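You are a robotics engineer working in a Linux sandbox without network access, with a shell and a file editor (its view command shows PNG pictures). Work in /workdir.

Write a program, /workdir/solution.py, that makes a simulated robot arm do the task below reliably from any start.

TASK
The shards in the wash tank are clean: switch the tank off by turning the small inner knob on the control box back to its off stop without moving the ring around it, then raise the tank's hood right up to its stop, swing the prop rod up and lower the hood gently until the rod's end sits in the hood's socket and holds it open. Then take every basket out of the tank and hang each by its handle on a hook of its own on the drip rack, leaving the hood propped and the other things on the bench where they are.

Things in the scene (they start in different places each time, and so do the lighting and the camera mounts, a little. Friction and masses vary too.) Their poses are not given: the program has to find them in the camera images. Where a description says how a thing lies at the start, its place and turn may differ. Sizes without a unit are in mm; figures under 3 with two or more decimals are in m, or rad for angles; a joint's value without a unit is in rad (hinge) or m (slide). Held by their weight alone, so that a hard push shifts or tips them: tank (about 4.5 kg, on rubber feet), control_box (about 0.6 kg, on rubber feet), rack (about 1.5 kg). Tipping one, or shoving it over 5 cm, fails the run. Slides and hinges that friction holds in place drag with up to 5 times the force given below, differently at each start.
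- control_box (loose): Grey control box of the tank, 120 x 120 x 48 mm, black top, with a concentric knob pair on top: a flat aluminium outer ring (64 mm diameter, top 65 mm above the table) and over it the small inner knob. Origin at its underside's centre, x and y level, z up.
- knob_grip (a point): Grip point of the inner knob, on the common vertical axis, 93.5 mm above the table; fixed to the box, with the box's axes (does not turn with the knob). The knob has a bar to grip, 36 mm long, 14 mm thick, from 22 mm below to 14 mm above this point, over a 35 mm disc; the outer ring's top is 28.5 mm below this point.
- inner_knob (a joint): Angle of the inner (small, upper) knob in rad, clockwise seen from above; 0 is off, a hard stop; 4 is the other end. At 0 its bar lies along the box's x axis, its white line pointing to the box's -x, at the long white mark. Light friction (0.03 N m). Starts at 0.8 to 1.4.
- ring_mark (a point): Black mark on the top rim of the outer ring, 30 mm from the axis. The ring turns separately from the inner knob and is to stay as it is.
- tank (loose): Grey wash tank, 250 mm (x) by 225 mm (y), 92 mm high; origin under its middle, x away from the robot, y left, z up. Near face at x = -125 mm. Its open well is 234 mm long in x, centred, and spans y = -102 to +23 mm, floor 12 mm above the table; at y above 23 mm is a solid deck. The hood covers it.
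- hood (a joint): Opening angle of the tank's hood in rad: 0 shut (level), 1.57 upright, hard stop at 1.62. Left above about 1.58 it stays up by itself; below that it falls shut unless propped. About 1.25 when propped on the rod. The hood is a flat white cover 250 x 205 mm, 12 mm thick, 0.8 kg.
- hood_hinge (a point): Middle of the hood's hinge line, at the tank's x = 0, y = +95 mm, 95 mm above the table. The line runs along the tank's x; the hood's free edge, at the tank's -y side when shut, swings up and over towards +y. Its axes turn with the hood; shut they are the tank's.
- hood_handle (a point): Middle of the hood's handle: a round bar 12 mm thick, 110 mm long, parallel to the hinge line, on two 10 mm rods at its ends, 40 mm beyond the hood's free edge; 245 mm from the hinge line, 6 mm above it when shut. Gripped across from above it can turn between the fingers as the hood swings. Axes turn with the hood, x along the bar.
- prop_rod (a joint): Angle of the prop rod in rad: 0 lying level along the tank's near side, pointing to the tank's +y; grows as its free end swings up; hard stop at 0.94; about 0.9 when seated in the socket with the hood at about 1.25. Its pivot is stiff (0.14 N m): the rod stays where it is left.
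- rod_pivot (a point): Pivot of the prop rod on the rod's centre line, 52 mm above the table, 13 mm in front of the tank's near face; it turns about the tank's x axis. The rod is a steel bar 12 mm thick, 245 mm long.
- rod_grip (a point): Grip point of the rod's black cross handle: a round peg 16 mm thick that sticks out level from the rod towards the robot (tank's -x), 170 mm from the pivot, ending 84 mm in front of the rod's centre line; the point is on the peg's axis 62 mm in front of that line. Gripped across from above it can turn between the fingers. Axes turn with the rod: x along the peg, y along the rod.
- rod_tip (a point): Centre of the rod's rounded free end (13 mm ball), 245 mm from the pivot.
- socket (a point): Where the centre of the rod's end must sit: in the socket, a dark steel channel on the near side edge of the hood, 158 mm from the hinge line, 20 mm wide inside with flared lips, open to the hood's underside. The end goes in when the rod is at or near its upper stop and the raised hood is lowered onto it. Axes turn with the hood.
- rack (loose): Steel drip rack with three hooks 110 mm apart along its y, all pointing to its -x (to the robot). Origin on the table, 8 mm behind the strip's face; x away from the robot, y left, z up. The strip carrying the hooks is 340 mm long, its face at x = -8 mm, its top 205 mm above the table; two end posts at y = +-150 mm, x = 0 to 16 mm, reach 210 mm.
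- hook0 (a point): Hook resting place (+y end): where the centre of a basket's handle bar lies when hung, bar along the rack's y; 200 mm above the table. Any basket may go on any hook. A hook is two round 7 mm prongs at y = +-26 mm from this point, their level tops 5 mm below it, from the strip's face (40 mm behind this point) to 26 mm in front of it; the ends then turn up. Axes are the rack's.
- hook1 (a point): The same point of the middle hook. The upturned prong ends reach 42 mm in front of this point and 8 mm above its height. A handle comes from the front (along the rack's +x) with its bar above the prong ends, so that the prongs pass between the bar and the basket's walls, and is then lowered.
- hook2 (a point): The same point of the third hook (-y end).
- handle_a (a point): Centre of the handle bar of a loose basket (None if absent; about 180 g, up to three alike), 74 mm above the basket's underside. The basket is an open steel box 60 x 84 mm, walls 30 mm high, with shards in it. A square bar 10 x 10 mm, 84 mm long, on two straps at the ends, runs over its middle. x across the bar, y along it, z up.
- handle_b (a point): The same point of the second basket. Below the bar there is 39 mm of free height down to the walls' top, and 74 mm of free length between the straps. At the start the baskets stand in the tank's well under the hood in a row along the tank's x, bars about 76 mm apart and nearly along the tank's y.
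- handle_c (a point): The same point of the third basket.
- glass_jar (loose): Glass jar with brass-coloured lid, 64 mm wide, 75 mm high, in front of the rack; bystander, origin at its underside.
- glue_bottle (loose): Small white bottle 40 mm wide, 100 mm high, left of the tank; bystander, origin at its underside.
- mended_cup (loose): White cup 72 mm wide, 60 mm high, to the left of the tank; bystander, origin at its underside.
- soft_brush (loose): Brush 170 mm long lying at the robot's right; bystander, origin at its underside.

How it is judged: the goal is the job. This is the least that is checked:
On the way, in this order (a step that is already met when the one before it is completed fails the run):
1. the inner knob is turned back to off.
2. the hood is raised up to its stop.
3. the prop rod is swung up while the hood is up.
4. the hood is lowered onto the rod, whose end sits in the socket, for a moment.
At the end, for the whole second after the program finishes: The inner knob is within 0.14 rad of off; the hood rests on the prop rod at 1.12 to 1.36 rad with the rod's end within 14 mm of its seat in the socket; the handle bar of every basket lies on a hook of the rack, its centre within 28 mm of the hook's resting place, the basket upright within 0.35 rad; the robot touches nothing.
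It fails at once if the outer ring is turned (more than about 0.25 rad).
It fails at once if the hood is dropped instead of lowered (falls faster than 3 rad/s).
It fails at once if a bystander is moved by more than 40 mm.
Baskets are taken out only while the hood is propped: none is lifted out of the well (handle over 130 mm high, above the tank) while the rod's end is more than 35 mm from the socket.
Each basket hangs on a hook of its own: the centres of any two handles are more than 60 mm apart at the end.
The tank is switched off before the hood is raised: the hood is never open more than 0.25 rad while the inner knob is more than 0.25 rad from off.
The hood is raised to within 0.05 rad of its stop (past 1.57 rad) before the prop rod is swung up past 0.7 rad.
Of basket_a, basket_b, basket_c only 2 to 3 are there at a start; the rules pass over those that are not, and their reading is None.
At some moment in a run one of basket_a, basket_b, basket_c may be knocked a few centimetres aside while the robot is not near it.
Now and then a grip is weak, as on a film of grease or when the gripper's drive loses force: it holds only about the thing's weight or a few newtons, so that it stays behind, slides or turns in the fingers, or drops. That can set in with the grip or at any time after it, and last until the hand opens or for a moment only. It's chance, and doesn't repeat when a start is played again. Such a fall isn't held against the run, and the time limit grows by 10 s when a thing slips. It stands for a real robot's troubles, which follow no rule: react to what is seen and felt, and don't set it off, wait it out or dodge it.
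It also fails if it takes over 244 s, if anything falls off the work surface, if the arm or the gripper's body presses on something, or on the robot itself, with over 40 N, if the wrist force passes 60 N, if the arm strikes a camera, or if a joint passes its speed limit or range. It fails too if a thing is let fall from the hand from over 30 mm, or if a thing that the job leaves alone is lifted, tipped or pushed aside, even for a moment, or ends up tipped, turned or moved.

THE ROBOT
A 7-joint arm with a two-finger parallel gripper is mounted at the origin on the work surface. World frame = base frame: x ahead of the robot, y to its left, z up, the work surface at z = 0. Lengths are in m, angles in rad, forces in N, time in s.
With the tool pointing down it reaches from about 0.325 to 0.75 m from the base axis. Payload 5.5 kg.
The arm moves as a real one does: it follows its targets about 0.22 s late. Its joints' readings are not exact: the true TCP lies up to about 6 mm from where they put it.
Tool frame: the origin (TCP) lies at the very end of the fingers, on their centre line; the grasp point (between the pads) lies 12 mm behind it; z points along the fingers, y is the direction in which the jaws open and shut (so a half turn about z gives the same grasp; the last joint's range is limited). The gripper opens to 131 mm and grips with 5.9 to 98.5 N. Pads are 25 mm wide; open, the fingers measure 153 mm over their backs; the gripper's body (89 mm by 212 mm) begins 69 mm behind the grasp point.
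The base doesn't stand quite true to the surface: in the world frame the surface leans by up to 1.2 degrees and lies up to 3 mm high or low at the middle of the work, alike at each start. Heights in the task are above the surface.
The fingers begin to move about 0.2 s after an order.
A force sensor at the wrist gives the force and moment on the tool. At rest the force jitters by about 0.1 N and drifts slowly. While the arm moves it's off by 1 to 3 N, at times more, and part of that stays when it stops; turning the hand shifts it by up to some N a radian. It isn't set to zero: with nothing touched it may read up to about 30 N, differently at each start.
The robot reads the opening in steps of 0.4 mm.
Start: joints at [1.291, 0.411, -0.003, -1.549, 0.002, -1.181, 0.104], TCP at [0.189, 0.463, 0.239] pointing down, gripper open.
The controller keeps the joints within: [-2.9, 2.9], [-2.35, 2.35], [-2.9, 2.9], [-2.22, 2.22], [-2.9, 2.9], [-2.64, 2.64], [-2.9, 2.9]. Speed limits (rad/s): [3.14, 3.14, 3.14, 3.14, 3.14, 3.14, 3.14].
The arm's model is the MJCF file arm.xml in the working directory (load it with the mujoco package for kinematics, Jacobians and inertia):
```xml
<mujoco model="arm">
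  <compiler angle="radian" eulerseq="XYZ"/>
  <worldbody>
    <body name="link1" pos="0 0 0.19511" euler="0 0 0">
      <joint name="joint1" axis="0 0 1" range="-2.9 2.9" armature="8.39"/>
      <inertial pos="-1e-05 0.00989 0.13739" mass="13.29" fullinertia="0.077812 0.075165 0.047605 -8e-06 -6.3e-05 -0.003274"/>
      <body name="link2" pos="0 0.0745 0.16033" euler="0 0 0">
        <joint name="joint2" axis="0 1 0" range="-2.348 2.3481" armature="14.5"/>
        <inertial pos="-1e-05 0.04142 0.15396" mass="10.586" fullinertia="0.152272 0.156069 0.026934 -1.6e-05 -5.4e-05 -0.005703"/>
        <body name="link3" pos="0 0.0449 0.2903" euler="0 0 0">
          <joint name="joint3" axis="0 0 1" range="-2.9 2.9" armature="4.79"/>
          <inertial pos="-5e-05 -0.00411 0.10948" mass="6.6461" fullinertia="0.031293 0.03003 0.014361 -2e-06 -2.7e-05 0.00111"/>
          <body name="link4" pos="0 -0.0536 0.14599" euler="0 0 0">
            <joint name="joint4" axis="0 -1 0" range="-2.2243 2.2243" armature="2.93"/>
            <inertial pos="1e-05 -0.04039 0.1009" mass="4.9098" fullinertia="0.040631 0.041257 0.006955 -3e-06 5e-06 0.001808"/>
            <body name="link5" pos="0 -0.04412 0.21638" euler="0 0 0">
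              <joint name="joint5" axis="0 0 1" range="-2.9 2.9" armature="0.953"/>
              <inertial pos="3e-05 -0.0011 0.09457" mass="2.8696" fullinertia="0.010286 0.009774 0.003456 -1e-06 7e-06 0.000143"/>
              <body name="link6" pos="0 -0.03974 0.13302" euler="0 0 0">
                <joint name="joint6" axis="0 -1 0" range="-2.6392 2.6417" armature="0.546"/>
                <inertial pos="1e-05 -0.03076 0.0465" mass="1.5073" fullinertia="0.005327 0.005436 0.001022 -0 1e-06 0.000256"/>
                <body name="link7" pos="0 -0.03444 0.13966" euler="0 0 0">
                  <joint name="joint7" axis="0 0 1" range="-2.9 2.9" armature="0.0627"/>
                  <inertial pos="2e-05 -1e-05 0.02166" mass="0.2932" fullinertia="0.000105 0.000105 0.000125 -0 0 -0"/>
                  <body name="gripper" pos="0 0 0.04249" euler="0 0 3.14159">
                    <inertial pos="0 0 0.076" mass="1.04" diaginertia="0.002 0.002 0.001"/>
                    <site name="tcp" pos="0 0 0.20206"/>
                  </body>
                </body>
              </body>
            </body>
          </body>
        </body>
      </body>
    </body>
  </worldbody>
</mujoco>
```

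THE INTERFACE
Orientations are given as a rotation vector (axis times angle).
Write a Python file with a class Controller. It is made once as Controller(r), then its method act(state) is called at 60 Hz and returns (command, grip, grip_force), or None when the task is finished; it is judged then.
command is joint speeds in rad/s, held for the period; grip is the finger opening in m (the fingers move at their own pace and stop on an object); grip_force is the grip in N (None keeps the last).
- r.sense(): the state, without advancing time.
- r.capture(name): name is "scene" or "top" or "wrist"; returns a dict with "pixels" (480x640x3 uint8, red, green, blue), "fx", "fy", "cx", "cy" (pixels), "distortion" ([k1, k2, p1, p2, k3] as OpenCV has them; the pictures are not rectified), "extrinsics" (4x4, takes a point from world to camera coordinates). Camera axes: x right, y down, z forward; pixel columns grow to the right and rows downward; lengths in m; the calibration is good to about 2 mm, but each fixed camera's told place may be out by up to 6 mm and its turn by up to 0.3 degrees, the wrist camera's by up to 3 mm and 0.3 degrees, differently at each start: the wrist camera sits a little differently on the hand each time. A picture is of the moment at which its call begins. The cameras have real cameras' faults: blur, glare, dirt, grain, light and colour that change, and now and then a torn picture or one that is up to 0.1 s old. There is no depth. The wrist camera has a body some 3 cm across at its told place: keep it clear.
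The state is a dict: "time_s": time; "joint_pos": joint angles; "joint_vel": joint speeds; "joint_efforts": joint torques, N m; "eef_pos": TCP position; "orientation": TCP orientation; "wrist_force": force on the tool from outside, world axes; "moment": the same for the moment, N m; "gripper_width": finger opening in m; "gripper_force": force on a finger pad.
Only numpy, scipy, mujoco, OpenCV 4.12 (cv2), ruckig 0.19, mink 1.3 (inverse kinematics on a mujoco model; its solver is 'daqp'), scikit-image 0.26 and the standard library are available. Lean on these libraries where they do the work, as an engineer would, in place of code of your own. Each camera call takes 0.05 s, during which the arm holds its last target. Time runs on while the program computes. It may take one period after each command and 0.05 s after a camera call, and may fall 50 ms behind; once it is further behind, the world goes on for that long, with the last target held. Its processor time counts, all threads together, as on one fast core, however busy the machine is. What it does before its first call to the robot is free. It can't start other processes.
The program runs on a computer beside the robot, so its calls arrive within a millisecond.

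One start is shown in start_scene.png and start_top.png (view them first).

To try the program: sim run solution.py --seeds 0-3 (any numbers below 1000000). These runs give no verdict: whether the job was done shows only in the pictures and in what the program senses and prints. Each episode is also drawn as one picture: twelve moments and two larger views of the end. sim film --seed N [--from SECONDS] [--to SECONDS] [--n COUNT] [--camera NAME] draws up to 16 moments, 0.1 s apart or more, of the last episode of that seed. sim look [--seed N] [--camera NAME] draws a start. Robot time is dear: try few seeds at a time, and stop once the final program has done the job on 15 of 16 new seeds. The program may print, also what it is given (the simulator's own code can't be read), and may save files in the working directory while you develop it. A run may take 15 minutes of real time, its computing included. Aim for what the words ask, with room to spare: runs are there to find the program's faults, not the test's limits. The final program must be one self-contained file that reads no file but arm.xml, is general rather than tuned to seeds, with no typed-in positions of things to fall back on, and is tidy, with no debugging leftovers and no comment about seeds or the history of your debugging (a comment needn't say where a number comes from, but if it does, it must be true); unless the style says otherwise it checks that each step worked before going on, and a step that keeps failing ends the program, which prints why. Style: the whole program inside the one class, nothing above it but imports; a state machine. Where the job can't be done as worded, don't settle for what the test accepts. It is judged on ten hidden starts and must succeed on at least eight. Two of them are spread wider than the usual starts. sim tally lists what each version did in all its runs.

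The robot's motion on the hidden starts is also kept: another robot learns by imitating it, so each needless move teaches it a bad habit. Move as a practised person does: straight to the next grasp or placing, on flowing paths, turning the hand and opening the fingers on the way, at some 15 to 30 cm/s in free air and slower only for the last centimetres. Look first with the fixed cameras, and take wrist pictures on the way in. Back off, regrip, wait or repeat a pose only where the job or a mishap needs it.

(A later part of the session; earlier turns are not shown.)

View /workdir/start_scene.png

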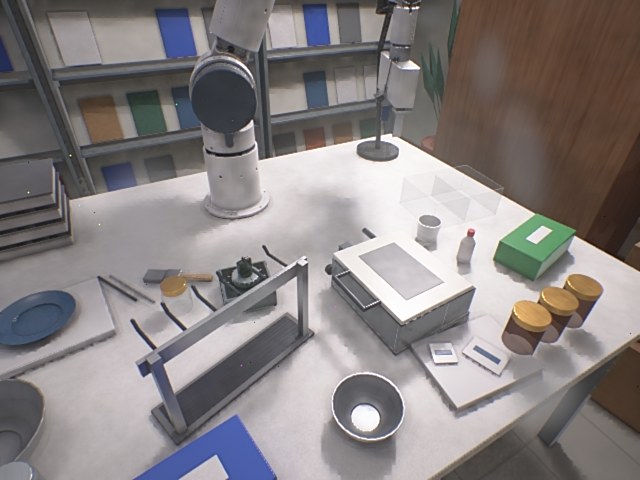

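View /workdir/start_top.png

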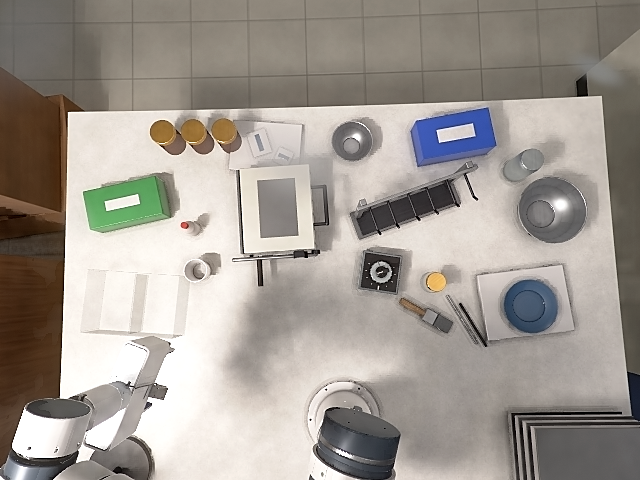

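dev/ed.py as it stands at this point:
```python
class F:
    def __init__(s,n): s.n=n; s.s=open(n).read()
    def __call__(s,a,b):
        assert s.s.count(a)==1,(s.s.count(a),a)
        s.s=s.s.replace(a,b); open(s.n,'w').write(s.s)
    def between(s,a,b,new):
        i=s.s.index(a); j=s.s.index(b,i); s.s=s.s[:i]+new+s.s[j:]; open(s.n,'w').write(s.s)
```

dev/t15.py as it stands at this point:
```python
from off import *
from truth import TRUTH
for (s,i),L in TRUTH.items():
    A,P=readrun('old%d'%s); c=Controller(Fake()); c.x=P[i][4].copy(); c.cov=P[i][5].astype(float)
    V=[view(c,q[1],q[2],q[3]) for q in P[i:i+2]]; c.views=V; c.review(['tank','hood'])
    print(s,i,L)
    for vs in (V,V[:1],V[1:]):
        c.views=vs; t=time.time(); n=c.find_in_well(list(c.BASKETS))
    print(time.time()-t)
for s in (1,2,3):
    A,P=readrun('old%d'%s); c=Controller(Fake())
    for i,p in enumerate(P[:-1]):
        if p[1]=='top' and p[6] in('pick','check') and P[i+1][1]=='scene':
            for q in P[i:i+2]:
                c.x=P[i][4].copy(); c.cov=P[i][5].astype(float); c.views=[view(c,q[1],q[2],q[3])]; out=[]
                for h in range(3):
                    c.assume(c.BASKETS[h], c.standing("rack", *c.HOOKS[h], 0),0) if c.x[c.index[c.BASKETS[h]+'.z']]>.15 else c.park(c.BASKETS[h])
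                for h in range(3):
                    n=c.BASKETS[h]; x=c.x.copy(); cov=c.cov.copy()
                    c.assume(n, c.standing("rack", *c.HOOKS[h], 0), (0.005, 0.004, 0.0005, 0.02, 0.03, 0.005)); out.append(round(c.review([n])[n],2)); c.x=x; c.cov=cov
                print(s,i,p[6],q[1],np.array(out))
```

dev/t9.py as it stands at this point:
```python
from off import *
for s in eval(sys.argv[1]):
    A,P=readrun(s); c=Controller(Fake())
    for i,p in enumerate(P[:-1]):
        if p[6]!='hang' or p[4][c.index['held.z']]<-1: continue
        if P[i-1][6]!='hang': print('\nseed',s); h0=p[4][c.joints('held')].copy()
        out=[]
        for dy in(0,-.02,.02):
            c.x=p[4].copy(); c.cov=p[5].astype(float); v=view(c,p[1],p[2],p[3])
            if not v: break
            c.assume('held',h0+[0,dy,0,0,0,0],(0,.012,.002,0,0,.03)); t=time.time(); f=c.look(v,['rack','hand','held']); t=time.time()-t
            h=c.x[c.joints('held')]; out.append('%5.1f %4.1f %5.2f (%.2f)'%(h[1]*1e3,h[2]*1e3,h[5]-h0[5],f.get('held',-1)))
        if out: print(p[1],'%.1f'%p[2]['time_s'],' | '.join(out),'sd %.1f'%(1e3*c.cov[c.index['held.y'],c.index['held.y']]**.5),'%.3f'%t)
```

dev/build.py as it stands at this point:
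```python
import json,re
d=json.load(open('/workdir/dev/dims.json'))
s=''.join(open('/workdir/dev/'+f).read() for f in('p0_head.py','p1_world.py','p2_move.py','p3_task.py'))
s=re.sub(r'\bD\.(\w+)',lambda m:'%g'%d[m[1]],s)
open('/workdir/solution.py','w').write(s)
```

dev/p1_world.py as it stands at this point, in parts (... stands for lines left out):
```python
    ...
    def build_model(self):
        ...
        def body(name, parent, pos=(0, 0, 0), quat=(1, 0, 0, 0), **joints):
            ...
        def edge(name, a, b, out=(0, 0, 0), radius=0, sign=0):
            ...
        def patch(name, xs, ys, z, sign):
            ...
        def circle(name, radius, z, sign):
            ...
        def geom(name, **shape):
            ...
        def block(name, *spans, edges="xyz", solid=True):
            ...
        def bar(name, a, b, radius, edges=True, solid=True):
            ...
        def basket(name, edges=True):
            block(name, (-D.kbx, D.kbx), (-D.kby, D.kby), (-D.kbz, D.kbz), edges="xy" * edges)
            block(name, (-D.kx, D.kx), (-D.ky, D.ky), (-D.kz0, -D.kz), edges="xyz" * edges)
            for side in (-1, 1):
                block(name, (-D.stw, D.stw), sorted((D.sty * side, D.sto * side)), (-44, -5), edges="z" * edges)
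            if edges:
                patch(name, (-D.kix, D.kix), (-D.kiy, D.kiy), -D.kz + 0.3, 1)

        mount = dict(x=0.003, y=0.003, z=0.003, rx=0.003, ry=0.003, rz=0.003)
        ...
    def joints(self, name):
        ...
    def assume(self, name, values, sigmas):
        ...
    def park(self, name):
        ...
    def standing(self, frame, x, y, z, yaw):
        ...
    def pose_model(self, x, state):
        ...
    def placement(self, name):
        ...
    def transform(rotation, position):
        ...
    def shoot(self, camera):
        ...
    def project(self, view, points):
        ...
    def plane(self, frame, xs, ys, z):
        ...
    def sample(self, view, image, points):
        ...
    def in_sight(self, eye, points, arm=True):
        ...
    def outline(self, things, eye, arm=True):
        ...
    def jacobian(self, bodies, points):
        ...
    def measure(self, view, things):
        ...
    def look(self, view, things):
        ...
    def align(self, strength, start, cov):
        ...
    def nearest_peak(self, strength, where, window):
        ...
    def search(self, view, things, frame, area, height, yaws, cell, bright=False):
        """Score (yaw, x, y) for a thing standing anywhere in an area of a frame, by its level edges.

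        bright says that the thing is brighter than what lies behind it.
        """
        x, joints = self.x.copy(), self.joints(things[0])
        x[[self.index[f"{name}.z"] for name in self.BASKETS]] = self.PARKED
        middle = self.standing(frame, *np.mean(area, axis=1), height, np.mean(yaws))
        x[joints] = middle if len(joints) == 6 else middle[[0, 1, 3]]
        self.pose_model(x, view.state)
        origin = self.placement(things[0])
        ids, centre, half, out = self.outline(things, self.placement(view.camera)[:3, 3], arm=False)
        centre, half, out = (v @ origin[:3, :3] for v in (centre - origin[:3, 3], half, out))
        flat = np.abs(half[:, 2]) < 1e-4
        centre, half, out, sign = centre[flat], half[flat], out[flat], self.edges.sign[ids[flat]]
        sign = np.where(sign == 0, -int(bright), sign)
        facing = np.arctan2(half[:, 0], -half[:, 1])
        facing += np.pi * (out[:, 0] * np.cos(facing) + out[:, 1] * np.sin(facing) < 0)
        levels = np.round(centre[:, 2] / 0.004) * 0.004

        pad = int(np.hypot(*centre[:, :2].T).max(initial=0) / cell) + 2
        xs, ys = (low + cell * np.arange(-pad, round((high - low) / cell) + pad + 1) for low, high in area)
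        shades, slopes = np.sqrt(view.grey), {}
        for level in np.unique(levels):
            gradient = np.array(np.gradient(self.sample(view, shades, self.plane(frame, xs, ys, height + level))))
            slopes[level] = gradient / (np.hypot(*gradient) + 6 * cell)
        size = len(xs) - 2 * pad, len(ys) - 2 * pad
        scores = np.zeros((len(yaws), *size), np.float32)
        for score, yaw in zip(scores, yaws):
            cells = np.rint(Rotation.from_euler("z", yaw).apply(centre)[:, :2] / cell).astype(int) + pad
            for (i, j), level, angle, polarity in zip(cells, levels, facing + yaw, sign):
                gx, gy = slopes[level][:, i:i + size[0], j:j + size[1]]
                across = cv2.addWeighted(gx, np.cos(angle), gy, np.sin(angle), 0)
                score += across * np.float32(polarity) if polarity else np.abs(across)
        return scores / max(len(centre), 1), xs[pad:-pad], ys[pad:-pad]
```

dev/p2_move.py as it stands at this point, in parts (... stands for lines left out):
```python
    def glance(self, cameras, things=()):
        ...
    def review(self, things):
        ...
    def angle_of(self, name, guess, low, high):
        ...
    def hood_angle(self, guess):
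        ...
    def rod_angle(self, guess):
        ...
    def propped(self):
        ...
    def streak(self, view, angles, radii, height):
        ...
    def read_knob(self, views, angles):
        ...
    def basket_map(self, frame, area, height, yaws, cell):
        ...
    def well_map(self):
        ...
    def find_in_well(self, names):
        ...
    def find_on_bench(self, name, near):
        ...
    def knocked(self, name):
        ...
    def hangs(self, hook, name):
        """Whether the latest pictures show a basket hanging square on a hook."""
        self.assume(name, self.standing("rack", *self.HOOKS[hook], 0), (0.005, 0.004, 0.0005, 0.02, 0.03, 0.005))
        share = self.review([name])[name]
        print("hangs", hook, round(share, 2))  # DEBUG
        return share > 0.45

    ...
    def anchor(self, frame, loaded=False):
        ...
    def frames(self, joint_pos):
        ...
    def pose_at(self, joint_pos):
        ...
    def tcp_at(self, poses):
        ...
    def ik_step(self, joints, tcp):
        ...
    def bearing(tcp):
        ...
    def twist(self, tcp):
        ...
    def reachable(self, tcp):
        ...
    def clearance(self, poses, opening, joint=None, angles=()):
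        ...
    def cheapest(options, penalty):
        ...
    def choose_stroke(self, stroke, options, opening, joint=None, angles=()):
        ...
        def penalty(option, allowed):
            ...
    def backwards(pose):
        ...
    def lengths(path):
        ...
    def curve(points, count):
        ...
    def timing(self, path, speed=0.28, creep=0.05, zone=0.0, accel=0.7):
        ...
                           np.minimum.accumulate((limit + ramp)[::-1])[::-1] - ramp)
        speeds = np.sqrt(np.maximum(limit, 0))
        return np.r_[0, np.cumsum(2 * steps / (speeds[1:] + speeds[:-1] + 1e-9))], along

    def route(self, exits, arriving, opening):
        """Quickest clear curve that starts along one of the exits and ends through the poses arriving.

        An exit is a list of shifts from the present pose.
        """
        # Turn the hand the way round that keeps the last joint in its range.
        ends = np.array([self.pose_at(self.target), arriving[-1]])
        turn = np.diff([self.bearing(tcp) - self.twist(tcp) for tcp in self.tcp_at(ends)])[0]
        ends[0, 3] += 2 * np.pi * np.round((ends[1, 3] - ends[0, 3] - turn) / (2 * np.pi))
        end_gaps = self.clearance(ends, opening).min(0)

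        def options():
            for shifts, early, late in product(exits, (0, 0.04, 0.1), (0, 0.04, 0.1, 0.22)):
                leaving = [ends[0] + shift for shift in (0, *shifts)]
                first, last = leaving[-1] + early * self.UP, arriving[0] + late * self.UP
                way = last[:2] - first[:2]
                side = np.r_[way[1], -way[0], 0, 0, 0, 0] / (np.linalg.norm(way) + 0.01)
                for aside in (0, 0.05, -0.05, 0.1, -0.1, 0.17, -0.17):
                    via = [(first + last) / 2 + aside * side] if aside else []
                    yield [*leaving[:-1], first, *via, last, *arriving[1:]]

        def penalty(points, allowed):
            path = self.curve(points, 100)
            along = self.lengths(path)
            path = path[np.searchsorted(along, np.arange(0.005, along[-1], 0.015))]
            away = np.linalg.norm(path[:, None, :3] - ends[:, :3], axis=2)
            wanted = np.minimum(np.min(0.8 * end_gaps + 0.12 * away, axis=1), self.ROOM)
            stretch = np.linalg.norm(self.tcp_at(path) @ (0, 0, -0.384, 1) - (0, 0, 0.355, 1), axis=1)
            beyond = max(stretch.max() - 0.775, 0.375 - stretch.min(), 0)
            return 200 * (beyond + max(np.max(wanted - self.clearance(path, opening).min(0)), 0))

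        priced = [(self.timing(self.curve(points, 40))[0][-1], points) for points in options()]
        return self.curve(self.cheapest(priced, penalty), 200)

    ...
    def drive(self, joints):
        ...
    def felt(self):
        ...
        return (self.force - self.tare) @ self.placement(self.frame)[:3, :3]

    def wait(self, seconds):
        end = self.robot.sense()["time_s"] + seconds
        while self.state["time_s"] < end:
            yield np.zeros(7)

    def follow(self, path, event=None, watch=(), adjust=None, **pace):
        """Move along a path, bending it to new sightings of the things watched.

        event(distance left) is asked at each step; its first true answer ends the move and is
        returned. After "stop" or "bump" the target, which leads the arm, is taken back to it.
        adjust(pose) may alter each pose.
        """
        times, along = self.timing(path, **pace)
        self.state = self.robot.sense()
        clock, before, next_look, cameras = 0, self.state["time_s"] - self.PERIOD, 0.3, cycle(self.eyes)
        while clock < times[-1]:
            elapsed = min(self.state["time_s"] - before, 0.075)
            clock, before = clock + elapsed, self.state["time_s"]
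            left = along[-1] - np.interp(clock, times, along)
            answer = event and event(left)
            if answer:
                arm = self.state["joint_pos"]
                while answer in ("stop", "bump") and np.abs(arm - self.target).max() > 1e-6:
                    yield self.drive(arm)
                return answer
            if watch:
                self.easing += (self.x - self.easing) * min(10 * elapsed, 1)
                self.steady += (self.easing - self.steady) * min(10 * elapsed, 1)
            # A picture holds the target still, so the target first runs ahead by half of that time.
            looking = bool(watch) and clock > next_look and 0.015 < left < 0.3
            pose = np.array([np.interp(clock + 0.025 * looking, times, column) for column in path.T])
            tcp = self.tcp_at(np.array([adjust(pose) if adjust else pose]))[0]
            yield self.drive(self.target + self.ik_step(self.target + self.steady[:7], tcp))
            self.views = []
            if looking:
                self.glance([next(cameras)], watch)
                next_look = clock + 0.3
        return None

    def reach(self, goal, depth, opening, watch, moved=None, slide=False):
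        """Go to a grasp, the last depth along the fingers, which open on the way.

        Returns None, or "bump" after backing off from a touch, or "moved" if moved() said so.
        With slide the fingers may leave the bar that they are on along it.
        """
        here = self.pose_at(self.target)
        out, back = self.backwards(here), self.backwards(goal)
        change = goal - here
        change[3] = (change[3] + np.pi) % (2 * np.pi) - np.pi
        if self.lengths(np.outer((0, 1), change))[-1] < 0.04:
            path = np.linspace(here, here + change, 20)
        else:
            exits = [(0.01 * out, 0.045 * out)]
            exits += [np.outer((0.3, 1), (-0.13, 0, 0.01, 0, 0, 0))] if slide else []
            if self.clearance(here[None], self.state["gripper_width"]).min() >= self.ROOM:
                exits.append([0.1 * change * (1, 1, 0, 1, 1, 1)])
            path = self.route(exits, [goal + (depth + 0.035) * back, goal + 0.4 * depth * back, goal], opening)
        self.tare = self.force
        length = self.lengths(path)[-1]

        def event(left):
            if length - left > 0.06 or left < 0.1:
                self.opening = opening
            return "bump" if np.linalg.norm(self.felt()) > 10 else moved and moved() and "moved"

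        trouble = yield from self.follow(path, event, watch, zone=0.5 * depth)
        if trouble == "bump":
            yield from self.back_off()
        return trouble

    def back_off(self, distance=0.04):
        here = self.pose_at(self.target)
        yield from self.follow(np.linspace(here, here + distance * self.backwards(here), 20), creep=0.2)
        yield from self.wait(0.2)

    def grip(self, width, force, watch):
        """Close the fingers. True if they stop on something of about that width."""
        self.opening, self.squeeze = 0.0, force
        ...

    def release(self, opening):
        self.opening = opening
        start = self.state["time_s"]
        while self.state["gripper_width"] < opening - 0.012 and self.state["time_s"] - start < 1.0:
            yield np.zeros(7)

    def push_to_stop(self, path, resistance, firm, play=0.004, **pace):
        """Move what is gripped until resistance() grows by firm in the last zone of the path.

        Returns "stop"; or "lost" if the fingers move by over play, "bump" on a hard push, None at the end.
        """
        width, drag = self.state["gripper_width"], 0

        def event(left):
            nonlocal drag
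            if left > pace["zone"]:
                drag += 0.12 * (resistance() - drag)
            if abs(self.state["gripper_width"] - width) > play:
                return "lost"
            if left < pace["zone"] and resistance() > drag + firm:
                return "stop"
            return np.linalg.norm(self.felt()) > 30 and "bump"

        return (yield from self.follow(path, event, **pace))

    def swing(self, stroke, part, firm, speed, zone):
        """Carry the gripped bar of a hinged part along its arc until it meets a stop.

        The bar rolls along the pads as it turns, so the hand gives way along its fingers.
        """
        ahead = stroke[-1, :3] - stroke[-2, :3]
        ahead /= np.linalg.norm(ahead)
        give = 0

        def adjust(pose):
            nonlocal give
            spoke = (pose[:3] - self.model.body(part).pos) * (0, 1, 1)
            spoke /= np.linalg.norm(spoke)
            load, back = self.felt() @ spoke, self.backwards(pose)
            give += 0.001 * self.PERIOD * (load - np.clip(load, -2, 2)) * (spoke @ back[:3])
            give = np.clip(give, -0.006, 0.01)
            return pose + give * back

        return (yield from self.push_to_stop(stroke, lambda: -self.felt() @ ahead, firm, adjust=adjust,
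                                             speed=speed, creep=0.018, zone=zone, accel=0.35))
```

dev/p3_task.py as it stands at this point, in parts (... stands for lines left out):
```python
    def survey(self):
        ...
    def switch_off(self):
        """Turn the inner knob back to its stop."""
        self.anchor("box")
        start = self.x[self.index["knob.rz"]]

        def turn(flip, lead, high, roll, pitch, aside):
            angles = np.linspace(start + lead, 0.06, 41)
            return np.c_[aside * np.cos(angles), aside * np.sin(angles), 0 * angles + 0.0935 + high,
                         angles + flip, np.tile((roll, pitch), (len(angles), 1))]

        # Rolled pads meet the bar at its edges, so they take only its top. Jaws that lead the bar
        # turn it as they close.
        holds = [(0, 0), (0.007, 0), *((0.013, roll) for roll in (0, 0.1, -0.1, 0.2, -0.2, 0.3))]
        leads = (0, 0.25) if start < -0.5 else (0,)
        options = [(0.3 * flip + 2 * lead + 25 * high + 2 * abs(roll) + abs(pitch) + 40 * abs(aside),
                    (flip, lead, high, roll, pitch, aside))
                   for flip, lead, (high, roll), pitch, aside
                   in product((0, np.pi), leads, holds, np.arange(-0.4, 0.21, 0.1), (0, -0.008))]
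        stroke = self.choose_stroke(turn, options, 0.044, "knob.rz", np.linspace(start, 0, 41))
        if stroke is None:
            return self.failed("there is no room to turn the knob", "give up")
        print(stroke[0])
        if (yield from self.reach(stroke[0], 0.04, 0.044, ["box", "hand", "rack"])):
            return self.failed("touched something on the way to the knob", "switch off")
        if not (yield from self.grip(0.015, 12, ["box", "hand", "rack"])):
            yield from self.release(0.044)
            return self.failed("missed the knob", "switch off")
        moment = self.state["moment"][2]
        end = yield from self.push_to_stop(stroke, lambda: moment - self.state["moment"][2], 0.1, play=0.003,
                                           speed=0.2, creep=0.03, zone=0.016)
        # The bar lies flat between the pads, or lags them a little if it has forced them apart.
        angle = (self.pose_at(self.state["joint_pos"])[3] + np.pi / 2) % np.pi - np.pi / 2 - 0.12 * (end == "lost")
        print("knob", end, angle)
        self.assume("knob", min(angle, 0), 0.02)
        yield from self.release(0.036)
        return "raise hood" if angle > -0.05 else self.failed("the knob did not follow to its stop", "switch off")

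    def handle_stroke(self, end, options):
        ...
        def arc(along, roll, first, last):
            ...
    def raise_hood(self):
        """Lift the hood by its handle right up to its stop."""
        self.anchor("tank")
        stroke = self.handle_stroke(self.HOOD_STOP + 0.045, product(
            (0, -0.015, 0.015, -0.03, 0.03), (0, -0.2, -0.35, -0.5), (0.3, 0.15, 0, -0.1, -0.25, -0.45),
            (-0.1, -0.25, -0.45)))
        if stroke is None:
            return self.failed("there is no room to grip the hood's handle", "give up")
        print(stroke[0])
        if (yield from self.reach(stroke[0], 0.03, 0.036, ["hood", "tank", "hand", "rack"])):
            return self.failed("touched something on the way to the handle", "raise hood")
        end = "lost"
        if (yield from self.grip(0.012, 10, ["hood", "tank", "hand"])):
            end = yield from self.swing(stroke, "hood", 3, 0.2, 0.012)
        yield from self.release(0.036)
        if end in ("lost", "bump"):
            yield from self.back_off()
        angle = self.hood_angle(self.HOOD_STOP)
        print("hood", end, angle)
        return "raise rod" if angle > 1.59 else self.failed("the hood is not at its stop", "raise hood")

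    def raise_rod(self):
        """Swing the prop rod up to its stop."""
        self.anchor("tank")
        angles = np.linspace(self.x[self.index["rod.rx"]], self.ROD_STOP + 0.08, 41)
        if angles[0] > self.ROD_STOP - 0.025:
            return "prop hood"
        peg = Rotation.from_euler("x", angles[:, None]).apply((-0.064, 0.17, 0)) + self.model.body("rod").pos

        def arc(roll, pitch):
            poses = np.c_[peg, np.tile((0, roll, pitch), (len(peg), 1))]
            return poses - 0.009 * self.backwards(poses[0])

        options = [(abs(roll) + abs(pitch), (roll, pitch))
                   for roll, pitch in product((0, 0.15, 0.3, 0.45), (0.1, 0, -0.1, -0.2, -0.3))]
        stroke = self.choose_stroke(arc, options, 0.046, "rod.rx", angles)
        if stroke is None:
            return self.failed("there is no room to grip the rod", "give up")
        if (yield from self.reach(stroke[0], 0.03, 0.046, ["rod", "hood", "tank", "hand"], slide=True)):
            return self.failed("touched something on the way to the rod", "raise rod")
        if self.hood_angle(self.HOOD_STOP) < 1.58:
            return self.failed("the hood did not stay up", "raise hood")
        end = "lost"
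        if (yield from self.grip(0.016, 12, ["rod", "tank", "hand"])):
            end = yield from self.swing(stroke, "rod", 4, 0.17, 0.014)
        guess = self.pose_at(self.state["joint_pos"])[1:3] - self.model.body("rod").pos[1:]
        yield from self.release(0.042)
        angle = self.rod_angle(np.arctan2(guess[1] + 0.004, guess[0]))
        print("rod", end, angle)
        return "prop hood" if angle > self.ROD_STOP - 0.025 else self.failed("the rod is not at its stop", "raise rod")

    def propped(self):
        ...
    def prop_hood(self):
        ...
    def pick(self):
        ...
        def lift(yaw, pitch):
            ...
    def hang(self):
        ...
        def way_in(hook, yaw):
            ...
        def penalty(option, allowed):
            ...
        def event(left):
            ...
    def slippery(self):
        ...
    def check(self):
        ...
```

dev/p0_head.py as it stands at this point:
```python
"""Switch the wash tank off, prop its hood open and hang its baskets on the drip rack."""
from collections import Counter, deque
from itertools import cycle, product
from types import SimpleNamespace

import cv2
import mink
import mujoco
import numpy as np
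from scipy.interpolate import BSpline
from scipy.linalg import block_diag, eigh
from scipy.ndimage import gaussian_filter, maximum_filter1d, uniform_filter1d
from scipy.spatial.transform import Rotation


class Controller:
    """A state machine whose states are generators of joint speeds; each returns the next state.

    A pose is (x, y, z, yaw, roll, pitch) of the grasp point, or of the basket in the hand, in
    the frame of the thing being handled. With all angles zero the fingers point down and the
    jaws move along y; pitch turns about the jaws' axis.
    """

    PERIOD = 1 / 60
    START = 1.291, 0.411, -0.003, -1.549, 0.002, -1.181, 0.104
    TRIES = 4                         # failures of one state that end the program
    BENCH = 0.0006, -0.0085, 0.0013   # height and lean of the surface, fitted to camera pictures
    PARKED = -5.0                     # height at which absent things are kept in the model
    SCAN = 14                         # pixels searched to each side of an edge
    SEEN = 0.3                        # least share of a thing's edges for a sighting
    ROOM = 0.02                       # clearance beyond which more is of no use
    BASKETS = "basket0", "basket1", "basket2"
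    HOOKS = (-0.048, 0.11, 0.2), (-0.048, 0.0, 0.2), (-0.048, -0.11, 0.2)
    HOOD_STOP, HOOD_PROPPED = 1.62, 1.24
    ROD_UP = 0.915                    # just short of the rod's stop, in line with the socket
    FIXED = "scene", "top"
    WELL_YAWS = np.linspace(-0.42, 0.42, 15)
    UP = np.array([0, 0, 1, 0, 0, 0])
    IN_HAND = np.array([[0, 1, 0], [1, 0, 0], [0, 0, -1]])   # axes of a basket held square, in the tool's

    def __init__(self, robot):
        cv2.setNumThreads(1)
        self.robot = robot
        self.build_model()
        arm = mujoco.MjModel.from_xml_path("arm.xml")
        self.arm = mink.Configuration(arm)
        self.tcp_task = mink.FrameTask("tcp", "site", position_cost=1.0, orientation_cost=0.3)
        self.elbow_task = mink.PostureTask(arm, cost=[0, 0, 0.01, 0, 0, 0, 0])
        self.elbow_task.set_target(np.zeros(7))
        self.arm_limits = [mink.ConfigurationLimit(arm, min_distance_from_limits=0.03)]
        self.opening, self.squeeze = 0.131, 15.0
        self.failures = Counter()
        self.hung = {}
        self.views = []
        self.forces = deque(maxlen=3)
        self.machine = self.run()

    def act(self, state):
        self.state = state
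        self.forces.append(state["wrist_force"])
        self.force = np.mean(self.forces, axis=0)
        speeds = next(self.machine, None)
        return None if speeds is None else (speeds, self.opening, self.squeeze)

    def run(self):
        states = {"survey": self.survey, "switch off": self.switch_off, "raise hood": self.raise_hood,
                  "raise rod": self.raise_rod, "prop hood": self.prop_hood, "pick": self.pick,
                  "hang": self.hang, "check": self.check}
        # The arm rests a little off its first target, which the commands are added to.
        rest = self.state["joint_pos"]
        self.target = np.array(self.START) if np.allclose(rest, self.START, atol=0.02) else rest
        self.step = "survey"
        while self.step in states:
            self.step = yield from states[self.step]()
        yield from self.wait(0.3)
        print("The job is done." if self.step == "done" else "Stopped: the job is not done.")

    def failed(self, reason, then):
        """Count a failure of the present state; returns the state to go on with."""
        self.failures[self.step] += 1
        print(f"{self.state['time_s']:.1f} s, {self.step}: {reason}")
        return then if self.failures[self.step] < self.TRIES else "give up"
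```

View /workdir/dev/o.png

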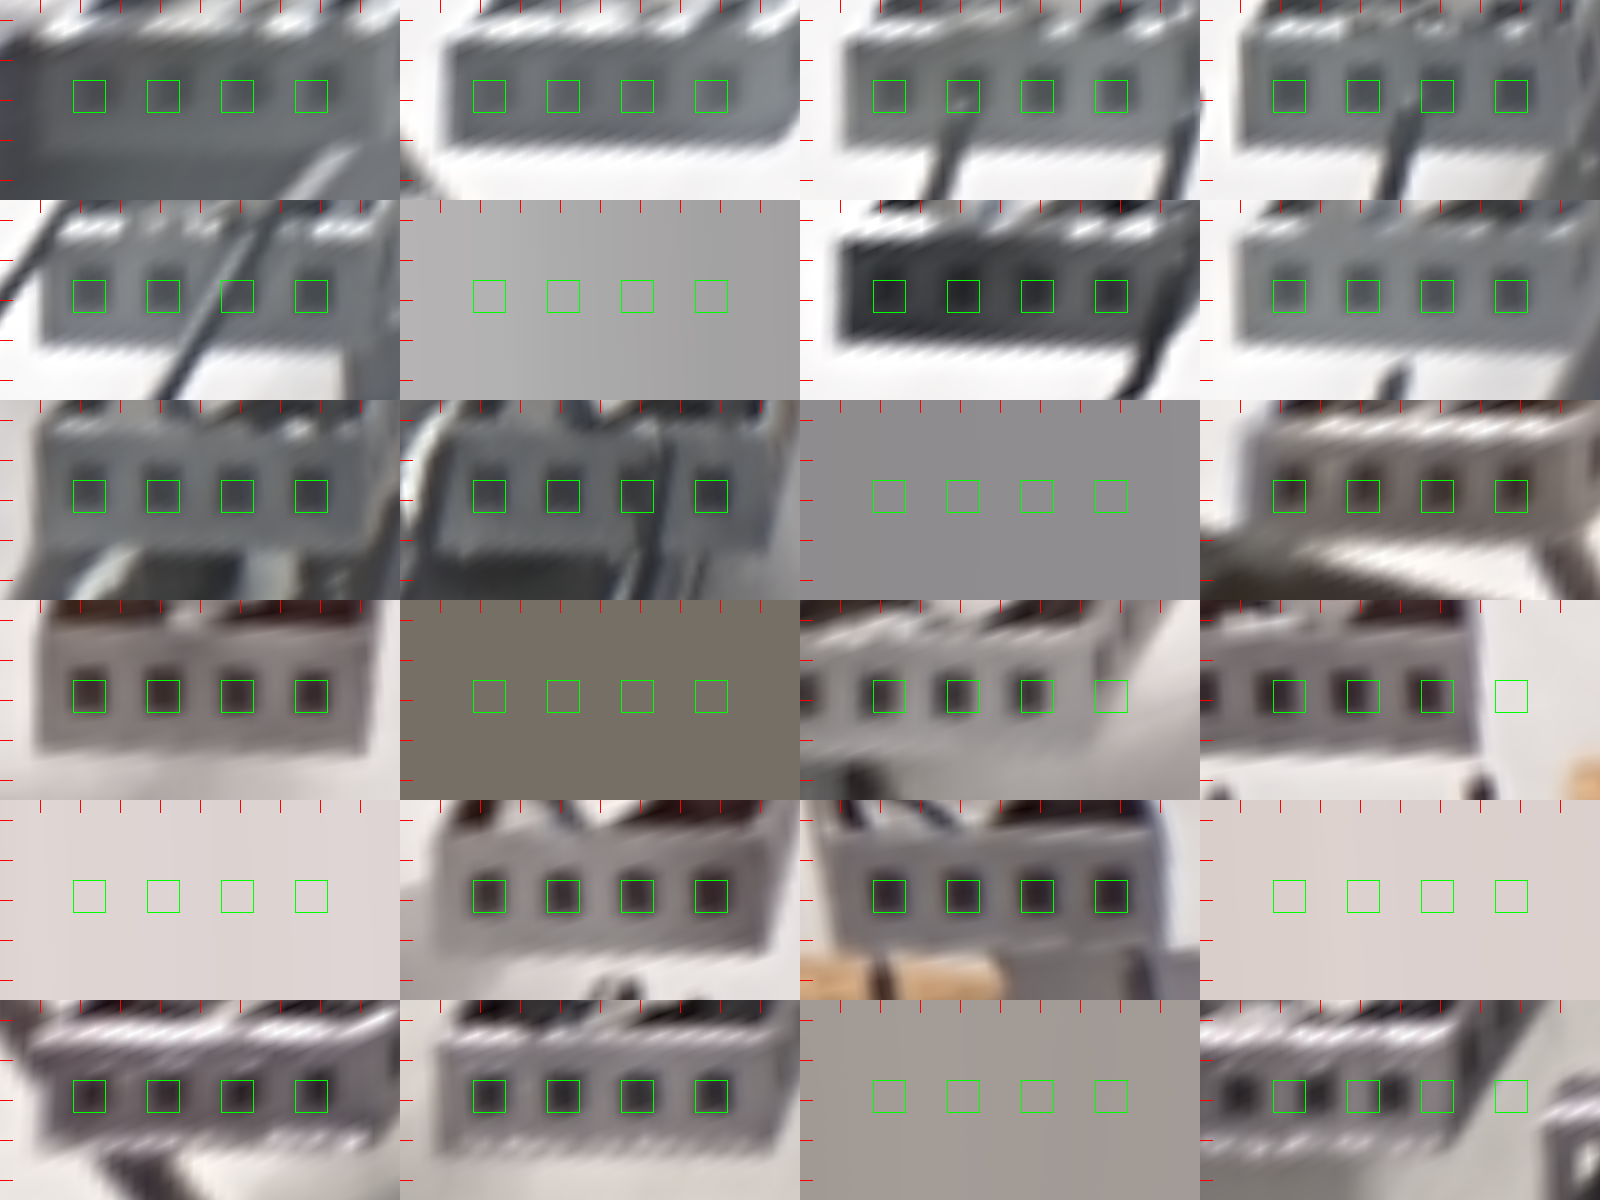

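```bash
cd /workdir/dev && cat > e2.py <<'E'
from ed import F
w=F('p1_world.py')
w('''            if edges:
                patch(name, (-D.kix, D.kix), (-D.kiy, D.kiy), -D.kz + 0.3, 1)
''','''            if edges:
                patch(name, (-D.kix, D.kix), (-D.kiy, D.kiy), -43.7, 1)
                # The dark squares in the long walls.
                for x, y, side in product((-30.4, 30.4), (-27.75, -9.25, 9.25, 27.75), (-1, 1)):
                    edge(name, (x, y + 4.5 * side, -62), (x, y + 4.5 * side, -54), (0, side, 0), sign=1)
                    edge(name, (x, y - 4, 5 * side - 58), (x, y + 4, 5 * side - 58), (0, 0, side), sign=1)
''')
w('''        flat = np.abs(half[:, 2]) < 1e-4
''','''        flat = (np.abs(half[:, 2]) < 1e-4) & (np.hypot(*out[:, :2].T) > 0.1)
''')
m=F('p2_move.py')
m('''        An exit is a list of shifts from the present pose.
        """''','''        An exit is a list of shifts from the present pose; with room all round, none is needed.
        """''')
m('''        end_gaps = self.clearance(ends, opening).min(0)
''','''        end_gaps = self.clearance(ends, opening).min(0)
        if end_gaps[0] >= self.ROOM:
            exits = [*exits, [0.1 * (ends[1] - ends[0]) * (1, 1, 0, 1, 1, 1)]]
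''')
m('''            if self.clearance(here[None], self.state["gripper_width"]).min() >= self.ROOM:
                exits.append([0.1 * change * (1, 1, 0, 1, 1, 1)])
''','')
m('''    def follow(self, path, event=None, watch=(), adjust=None, **pace):''','''    def follow(self, path, event=None, watch=(), sight=0.3, adjust=None, **pace):''')
m('''        """Move along a path, bending it to new sightings of the things watched.
''','''        """Move along a path, bending it to sightings of the things watched over the last distance sight.
''')
m('0.015 < left < 0.3','0.015 < left < sight')
m('''            if looking:
                self.glance([next(cameras)], watch)
''','''            if looking:
                self.found = self.glance([next(cameras)], watch)
''')
m('''        if trouble == "bump":
            yield from self.back_off()
        return trouble
''','''        if trouble == "bump":
            yield from self.retrace(path, 0.04)
        return trouble

    def retrace(self, path, distance):
        """Go back some distance along the path just followed."""
        here = self.pose_at(self.target)
        back = path[max(np.argmin(np.linalg.norm(path[:, :3] - here[:3], axis=1)), 2)::-1]
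        back = back[:max(np.searchsorted(self.lengths(back), distance), 3)]
        yield from self.follow(back - back[0] + here, creep=0.2)
        yield from self.wait(0.2)
''')
m.between('    def push_to_stop(','XXXX' if 0 else '        return (yield from self.follow(path, event, **pace))','''    def push_to_stop(self, path, resistance, firm, rigid, play=0.004, **pace):
        """Move what is gripped until resistance() grows by firm in the last zone of the path.

        The hand gives way along its fingers to loads in the direction rigid(pose), in which the thing
        cannot move. Returns "stop"; "lost" if the fingers move by over play; "bump"; or None at the end.
        """
        width, drag, give = self.state["gripper_width"], 0, 0

        def event(left):
            nonlocal drag
            if left > pace["zone"]:
                drag += 0.12 * (resistance() - drag)
            if abs(self.state["gripper_width"] - width) > play:
                return "lost"
            if left < pace["zone"] and resistance() > drag + firm:
                return "stop"
            return np.linalg.norm(self.felt()) > 30 and "bump"

        def adjust(pose):
            nonlocal give
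            load, back = self.felt() @ rigid(pose), self.backwards(pose)
            give += 0.001 * self.PERIOD * (load - np.clip(load, -2, 2)) * (rigid(pose) @ back[:3])
            give = np.clip(give, -0.006, 0.01)
            return pose + give * back

''')
m('self.follow(path, event, **pace))','self.follow(path, event, adjust=adjust, **pace))')
m.s=m.s[:m.s.index('    def swing(')]+'''    def swing(self, stroke, part, firm, speed, zone):
        """Carry the gripped bar of a hinged part along its arc, or until it meets a stop."""
        ahead = stroke[-1, :3] - stroke[-2, :3]
        ahead /= np.linalg.norm(ahead)

        def spoke(pose):
            vector = (pose[:3] - self.model.body(part).pos) * (0, 1, 1)
            return vector / np.linalg.norm(vector)

        return (yield from self.push_to_stop(stroke, lambda: -self.felt() @ ahead, firm, spoke,
                                             speed=speed, creep=0.018, zone=zone, accel=0.35))
'''
m('''        self.assume(name, self.standing("rack", *self.HOOKS[hook], 0), (0.005, 0.004, 0.0005, 0.02, 0.03, 0.005))
''','''        self.assume(name, self.standing("rack", *self.HOOKS[hook], 0), (0.005, 0.003, 0.0005, 0.02, 0.03, 0.005))
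''')
t=F('p3_task.py')
t.between('        moment = self.state["moment"][2]','        # The bar lies flat','''
        def torque():
            """Moment against the turn, moved from the sensor to the knob's axis."""
            lever = Rotation.from_rotvec(self.state["orientation"]).apply((0, 0, 0.205))
            return np.cross(lever, self.state["wrist_force"] - self.tare)[2] - self.state["moment"][2]

        first = torque()
        end = yield from self.push_to_stop(stroke, lambda: torque() - first, 0.11, lambda pose: self.UP[:3],
                                           play=0.003, speed=0.17, creep=0.03, zone=0.014)
''')
t('''        print(stroke[0])
        if (yield from self.reach(stroke[0], 0.04''','''        print(stroke[0])  # DEBUG
        if (yield from self.reach(stroke[0], 0.04''')
t('''print("knob", end, angle)''','''print("knob", end, round(angle, 3))  # DEBUG''')
t('''        print(stroke[0])
        if (yield from self.reach(stroke[0], 0.03, 0.036''','''        print(stroke[0])  # DEBUG
        if (yield from self.reach(stroke[0], 0.03, 0.036''')
t('''        angle = self.hood_angle(self.HOOD_STOP)
        print("hood", end, angle)
''','''        self.glance(self.FIXED)
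        angle = self.hood_angle(self.HOOD_STOP)
        print("hood", end, round(angle, 3))  # DEBUG
''')
t('''        """Swing the prop rod up to its stop."""
        self.anchor("tank")
        angles = np.linspace(self.x[self.index["rod.rx"]], self.ROD_STOP + 0.08, 41)
        if angles[0] > self.ROD_STOP - 0.025:
            return "prop hood"
''','''        """Swing the prop rod up until its end is in line with the socket."""
        self.anchor("tank")
        angles = np.linspace(self.x[self.index["rod.rx"]], self.ROD_UP, 41)
        if angles[0] > self.ROD_UP - 0.025:
            return "prop hood"
''')
t.s=t.s[:t.s.index('        if self.hood_angle(self.HOOD_STOP) < 1.58')]+'''        self.opening = 0.03
        self.glance(["scene"])
        if self.hood_angle(self.HOOD_STOP) < 1.58:
            return self.failed("the hood did not stay up", "raise hood")
        if (yield from self.grip(0.016, 12, ["rod", "tank", "hand"])):
            print("rod", (yield from self.swing(stroke, "rod", 4, 0.17, 0.004)), end=" ")  # DEBUG
        yield from self.release(0.042)
        self.glance(self.FIXED)
        angle = self.rod_angle(self.ROD_UP)
        print(round(angle, 3))  # DEBUG
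        return "prop hood" if angle > self.ROD_UP - 0.025 else self.failed("the rod is not up", "raise rod")

    def prop_hood(self):
        """Lower the hood until the rod's end sits in its socket."""
        self.anchor("tank")
        stroke = self.handle_stroke(self.HOOD_PROPPED - 0.05, [(0, 0, pitch, pitch) for pitch in (-0.1, -0.25, -0.45)])
        if stroke is None:
            return self.failed("the hood's handle is out of reach", "give up")
        if (yield from self.reach(stroke[0], 0.025, 0.04, ["hood", "tank", "hand"])):
            return self.failed("touched something on the way to the handle", "prop hood")
        end = "lost"
        if (yield from self.grip(0.012, 10, ["hood", "tank", "hand"])):
            end = yield from self.swing(stroke, "hood", 4, 0.09, 0.017)
        print("prop", end)  # DEBUG
        if end in (None, "bump") and not self.propped():
            return self.failed("the rod does not take the hood", "raise hood")
        yield from self.release(0.04)
        if end == "lost":
            yield from self.back_off()
        return "find"

    def find(self):
        """Make sure that the hood is propped, and choose the next basket: a fallen one, or the nearest."""
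        if not self.propped():
            upright = -self.x[self.index["hood.rx"]] > 1.58
            return self.failed("the hood does not rest on the rod", "raise rod" if upright else "raise hood")
        names = [name for name in self.BASKETS if name not in self.hung.values()]
        for name in names:
            self.park(name)
        self.in_well = self.find_in_well(names)
        known = len(self.hung) + len(self.in_well)
        if self.fall is not None and known < self.count:
            self.basket = names[-1]
            if self.find_on_bench(self.basket, self.fall):
                return "pick"
            yield from self.step_aside()
            return self.failed("a basket that slipped is not found standing", "find")
        self.count = max(known, 2)
        if not self.in_well:
            return "check"
        self.basket = self.in_well[0]
        return "pick"

    def step_aside(self):
        """Swing the arm out of the top camera's view of what is under it."""
        self.anchor("bench")
        here = self.pose_at(self.target)
        bearing = np.arctan2(here[1], here[0])
        turn = -0.55 if bearing > -0.75 else 1.0
        goal = np.array([0.45 * np.cos(bearing + turn), 0.45 * np.sin(bearing + turn), 0.33, here[3] + turn, 0, 0])
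        exits = [np.outer((0.01, 0.045), self.backwards(here))]
        yield from self.follow(self.route(exits, [goal, goal], self.opening), creep=0.2)
        yield from self.wait(0.3)

    def pick(self):
        """Grip the handle of the chosen basket."""
        name = self.basket
        self.anchor(name)

        def lift(yaw, pitch):
            poses = np.c_[np.outer(np.linspace(0, 0.09, 21), (0, 0, 1)), np.tile((yaw, 0, pitch), (21, 1))]
            return poses - 0.003 * self.backwards(poses[0])

        options = [(abs(pitch) + 0.6 * (yaw > 0), (yaw, pitch))
                   for yaw, pitch in product((-np.pi / 2, np.pi / 2), np.arange(-0.6, 0.61, 0.05))]
        stroke = self.choose_stroke(lift, options, 0.04)
        if stroke is None:
            return self.failed("there is no room to grip the basket", "find")
        print(stroke[0])  # DEBUG
        watch = ["tank", name, "hand"]
        trouble = yield from self.reach(stroke[0], 0.03, 0.04, watch, lambda: name in self.in_well and self.knocked(name))
        if trouble:
            return self.failed("the basket was moved" if trouble == "moved" else "touched something", "find")
        if not (yield from self.grip(0.01, 30, watch)):
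            yield from self.release(0.04)
            yield from self.back_off()
            return self.failed("missed the basket's handle", "find")

        self.pose_model(self.x, self.state)
        neutral = self.placement("hand") @ self.transform(self.IN_HAND, (0, 0, -0.012))
        local = np.linalg.inv(neutral) @ self.placement(name)
        self.assume("held", (0, *local[1:3, 3], 0, 0, np.arctan2(-local[1, 2], local[2, 2])),
                    (0, 0.003, 0.001, 0, 0, 0.01))
        self.park(name)
        self.fall = None
        return "hang"

    def hang(self):
        """Carry the basket to a free hook, bring it in over the prongs' ends and lower it."""
        self.anchor("rack", loaded=True)

        def way_in(hook, yaw):
            shifts = (-0.16, 0.023), (-0.06, 0.023), (-0.01, 0.023), (0, 0.015), (0, -0.005)
            return np.array([np.r_[np.add(self.HOOKS[hook], (x, 0, z)), yaw, 0, 0] for x, z in shifts])

        def penalty(option, allowed):
            poses = way_in(*option)[[1, -1]]
            gap = self.clearance(poses, 0.034)[0].min()
            return 200 * max(0.012 - gap, 0) if all(map(self.reachable, self.tcp_at(poses))) else np.inf

        yaw = self.pose_at(self.target)[3]
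        options = [(0.1 * hook + 1 - np.cos(goal - yaw), (hook, goal))
                   for hook, goal in product(range(len(self.HOOKS)), (0, np.pi)) if hook not in self.hung]
        choice = self.cheapest(options, penalty)
        if choice is None:
            return self.failed("no free hook is in reach", "give up")
        path = self.route([(0.06 * self.UP, 0.14 * self.UP)], way_in(*choice), 0.01)
        held, usual = self.joints("held"), np.zeros(3)

        def event(left):
            # The basket may creep in the fingers; if it is not where it was expected it may have slid or turned.
            self.cov[held, held] += np.square((0, 0.0001, 0.0002, 0, 0, 0.003))
            if self.views and self.views[0].camera == "scene":
                print("%.2f/%.2f" % (left, self.found["held"]), end=" ")  # DEBUG
                if 0 < self.found["held"] < 0.4:
                    self.assume("held", self.x[held], (0, 0.003, 0.005, 0, 0, 0.12))
            if left > 0.008:
                usual[:] += 0.05 * (self.felt() - usual)
            if self.state["gripper_width"] < 0.005:
                return "lost"
            if left < 0.02 and self.felt()[2] - usual[2] > (2.5 if left < 0.008 else 5):
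                return "stop"
            return np.linalg.norm(self.felt()) > 12 and "bump"

        end = yield from self.follow(path, event, ["rack", "hand", "held"], 0.45, creep=0.015, zone=0.008)
        print("hang", choice, end, self.pose_at(self.state["joint_pos"]), self.x[self.joints("held")])  # DEBUG
        if end == "bump":
            yield from self.retrace(path, 0.09)
            self.assume("held", self.x[held], (0, 0.005, 0.005, 0, 0, 0.12))
            return self.failed("the basket touched something", "hang")
        self.pose_model(self.x, self.state)
        place = self.placement("held")[:2, 3]
        self.park("held")
        self.anchor("rack")
        yield from self.release(0.034)
        self.glance(["scene"])
        if not self.hangs(choice[0], self.basket):
            self.fall = place
            return self.failed("the basket slipped or is not on its hook", "find")
        self.hung[choice[0]] = self.basket
        return "find"

    def check(self):
        """Draw the hand back, and look whether every basket still hangs."""
        self.anchor("rack")
        yield from self.back_off(0.06)
        self.glance(["scene", "scene"], ["rack"])
        for hook, name in self.hung.items():
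            if not self.hangs(hook, name):
                self.fall = self.standing("rack", *self.HOOKS[hook], 0)[:2]
                del self.hung[hook]
                return self.failed("a basket is not on its hook", "find")
        if len(self.hung) < self.count:
            return self.failed("too few baskets were found in the well", "find")
        return "done"
'''
t('        self.opening = 0.03\n','')
h=F('p0_head.py')
h('''        self.hung = {}
''','''        self.hung = {}      # hook -> basket
        self.count = 0      # baskets known to exist
        self.fall = None    # where a basket left the hand, until it is gripped again
''')
h('''"prop hood": self.prop_hood, "pick": self.pick,
                  "hang": self.hang''','''"prop hood": self.prop_hood, "find": self.find,
                  "pick": self.pick, "hang": self.hang''')
h('''        self.failures[self.step] += 1
''','''        self.failures[self.step, reason] += 1
''')
h('self.failures[self.step] <','self.failures[self.step, reason] <')
h('# failures of one state that end the program','# like failures of one state that end the program')
E
python e2.py && python t15.py | grep -E "(pick|check) scene"; python t15.py | head -30;  python t9.py "[2]" | head -30
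```

```text
1 39 pick scene [0.06 0.23 0.15]
1 54 pick scene [0.71 0.23 0.04]
1 68 pick scene [0.65 0.78 0.02]
1 70 check scene [0.69 0.65 0.02]
1 74 check scene [0.73 0.65 0.02]
2 39 pick scene [0.26 0.14 0.19]
2 55 pick scene [0.85 0.16 0.17]
2 71 pick scene [0.72 0.64 0.21]
2 87 pick scene [0.74 0.47 0.88]
2 90 check scene [0.74 0.47 0.85]
2 94 check scene [0.76 0.47 0.85]
3 43 pick scene [0.16 0.14 0.06]
3 59 pick scene [0.87 0.16 0.08]
3 75 pick scene [0.71 0.41 0.08]
3 91 pick scene [0.71 0.42 1.  ]
3 94 check scene [0.69 0.41 0.88]
3 98 check scene [0.69 0.41 0.88]
0 39 [(-0.0724, -0.0476, -0.02), (0.0031, -0.0373, 0.02), (0.0708, -0.047, 0.007)]
(0.57 0.002 -0.036 0.00) (0.54 -0.074 -0.044 0.00) (0.49 0.068 -0.044 0.06) next 0.00
(0.43 0.002 -0.036 0.00) (0.41 -0.074 -0.046 -0.06) (0.32 0.070 -0.048 0.06) next 0.00
(0.63 -0.072 -0.042 0.06) (0.61 0.002 -0.034 0.00) (0.56 0.068 -0.044 0.00) next 0.00
0.02017521858215332
0 56 [(0.0031, -0.0373, 0.02), (0.0708, -0.047, 0.007)]
(0.52 0.002 -0.036 0.00) (0.49 0.068 -0.044 0.06) next 0.13
(0.45 0.070 -0.048 0.00) (0.41 0.002 -0.036 0.00) next 0.22
(0.60 0.000 -0.030 0.00) (0.58 0.068 -0.044 0.00) next 0.21
0.016178369522094727
1 39 [(-0.0041, -0.0405, 0.01), (0.0788, -0.0428, 0.061)]
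(0.59 0.076 -0.040 0.06) (0.59 -0.006 -0.036 -0.06) next 0.18
(0.55 -0.004 -0.040 0.00) next 0.26
(0.63 -0.008 -0.034 -0.06) (0.60 0.076 -0.040 0.06) next 0.15
0.017057180404663086
1 54 [(0.0788, -0.0428, 0.061)]
(0.63 0.078 -0.042 0.06) next 0.16
(0.64 0.078 -0.044 0.06) next 0.23
(0.59 0.076 -0.042 0.06) next 0.18
0.013844490051269531
1 68 []
next 0.15
next 0.21
next 0.16
0.01668262481689453
2 39 [(-0.0767, -0.0352, 0.058), (0.0052, -0.0338, -0.048), (0.0745, -0.0378, 0.044)]
(0.61 0.074 -0.036 0.12) (0.54 -0.078 -0.034 0.00) (0.51 0.006 -0.034 -0.06) next 0.00
(0.56 0.002 -0.034 0.00) (0.52 -0.078 -0.034 0.00) next 0.13
(0.64 0.074 -0.036 0.12) (0.55 -0.076 -0.034 0.06) (0.50 0.006 -0.032 -0.06) next 0.00
0.016466856002807617

seed 2
scene 30.1  -1.0  2.8  0.01 (0.64) |  -2.6  3.2  0.01 (0.38) |  -1.0  3.0 -0.00 (0.39) sd 0.8 0.013
wrist 30.4  -2.6  2.0  0.01 (0.74) |  -8.3  1.8 -0.01 (0.45) |  19.5  2.4  0.00 (0.26) sd 12.0 0.007
scene 30.7  -2.3  3.1  0.00 (0.75) |  -2.1  3.4  0.00 (0.54) |  -1.6  3.7 -0.00 (0.56) sd 0.7 0.013
wrist 31.0  -2.6  2.5  0.01 (0.68) |  -4.3  2.5  0.01 (0.52) |  13.8  2.7  0.02 (0.33) sd 0.5 0.011
scene 31.3  -2.8  4.0  0.00 (0.56) |  -4.2  3.7  0.00 (0.37) |  -3.6  3.6  0.00 (0.44) sd 1.1 0.012

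seed 2
scene 37.9  -4.0  2.8  0.02 (0.54) | -22.5  2.8  0.02 (0.71) |  20.2  2.6  0.00 (0.29) sd 12.0 0.012
wrist 38.2   5.7  2.8  0.00 (0.44) | -22.1  2.7  0.02 (0.50) |   7.4  3.0 -0.01 (0.39) sd 0.7 0.009
scene 38.5 -21.3  2.6 -0.00 (0.66) | -21.7  2.6  0.00 (0.75) |  20.2  2.6  0.00 (0.30) sd 12.0 0.012
wrist 38.8   0.2  2.6  0.00 (0.24) | -22.0  2.5 -0.00 (0.54) |  20.2  2.6  0.00 (0.22) sd 12.0 0.010
scene 39.1  10.5  2.7  0.01 (0.42) | -22.0  2.2  0.02 (0.46) |  10.7  3.6  0.00 (0.44) sd 0.9 0.012

seed 2
scene 46.7   0.4  3.2  0.00 (0.76) |  -0.5  3.0  0.01 (0.52) |   0.7  3.3 -0.00 (0.56) sd 0.7 0.012
wrist 47.0   0.2  2.6  0.00 (0.71) |  -8.1  2.7  0.00 (0.44) |   5.4  3.4 -0.00 (0.33) sd 1.6 0.008
scene 47.3   0.4  2.5 -0.00 (0.71) |   0.4  2.7 -0.00 (0.63) |   0.1  2.5  0.01 (0.62) sd 0.8 0.012
wrist 47.6   0.2  2.8 -0.00 (0.69) |  -6.2  2.4  0.01 (0.56) |   7.7  3.5 -0.00 (0.40) sd 0.9 0.009
scene 47.9  -0.0  2.5  0.00 (0.70) |   0.0  2.5 -0.00 (0.53) |   0.8  2.7 -0.01 (0.50) sd 0.9 0.011
```

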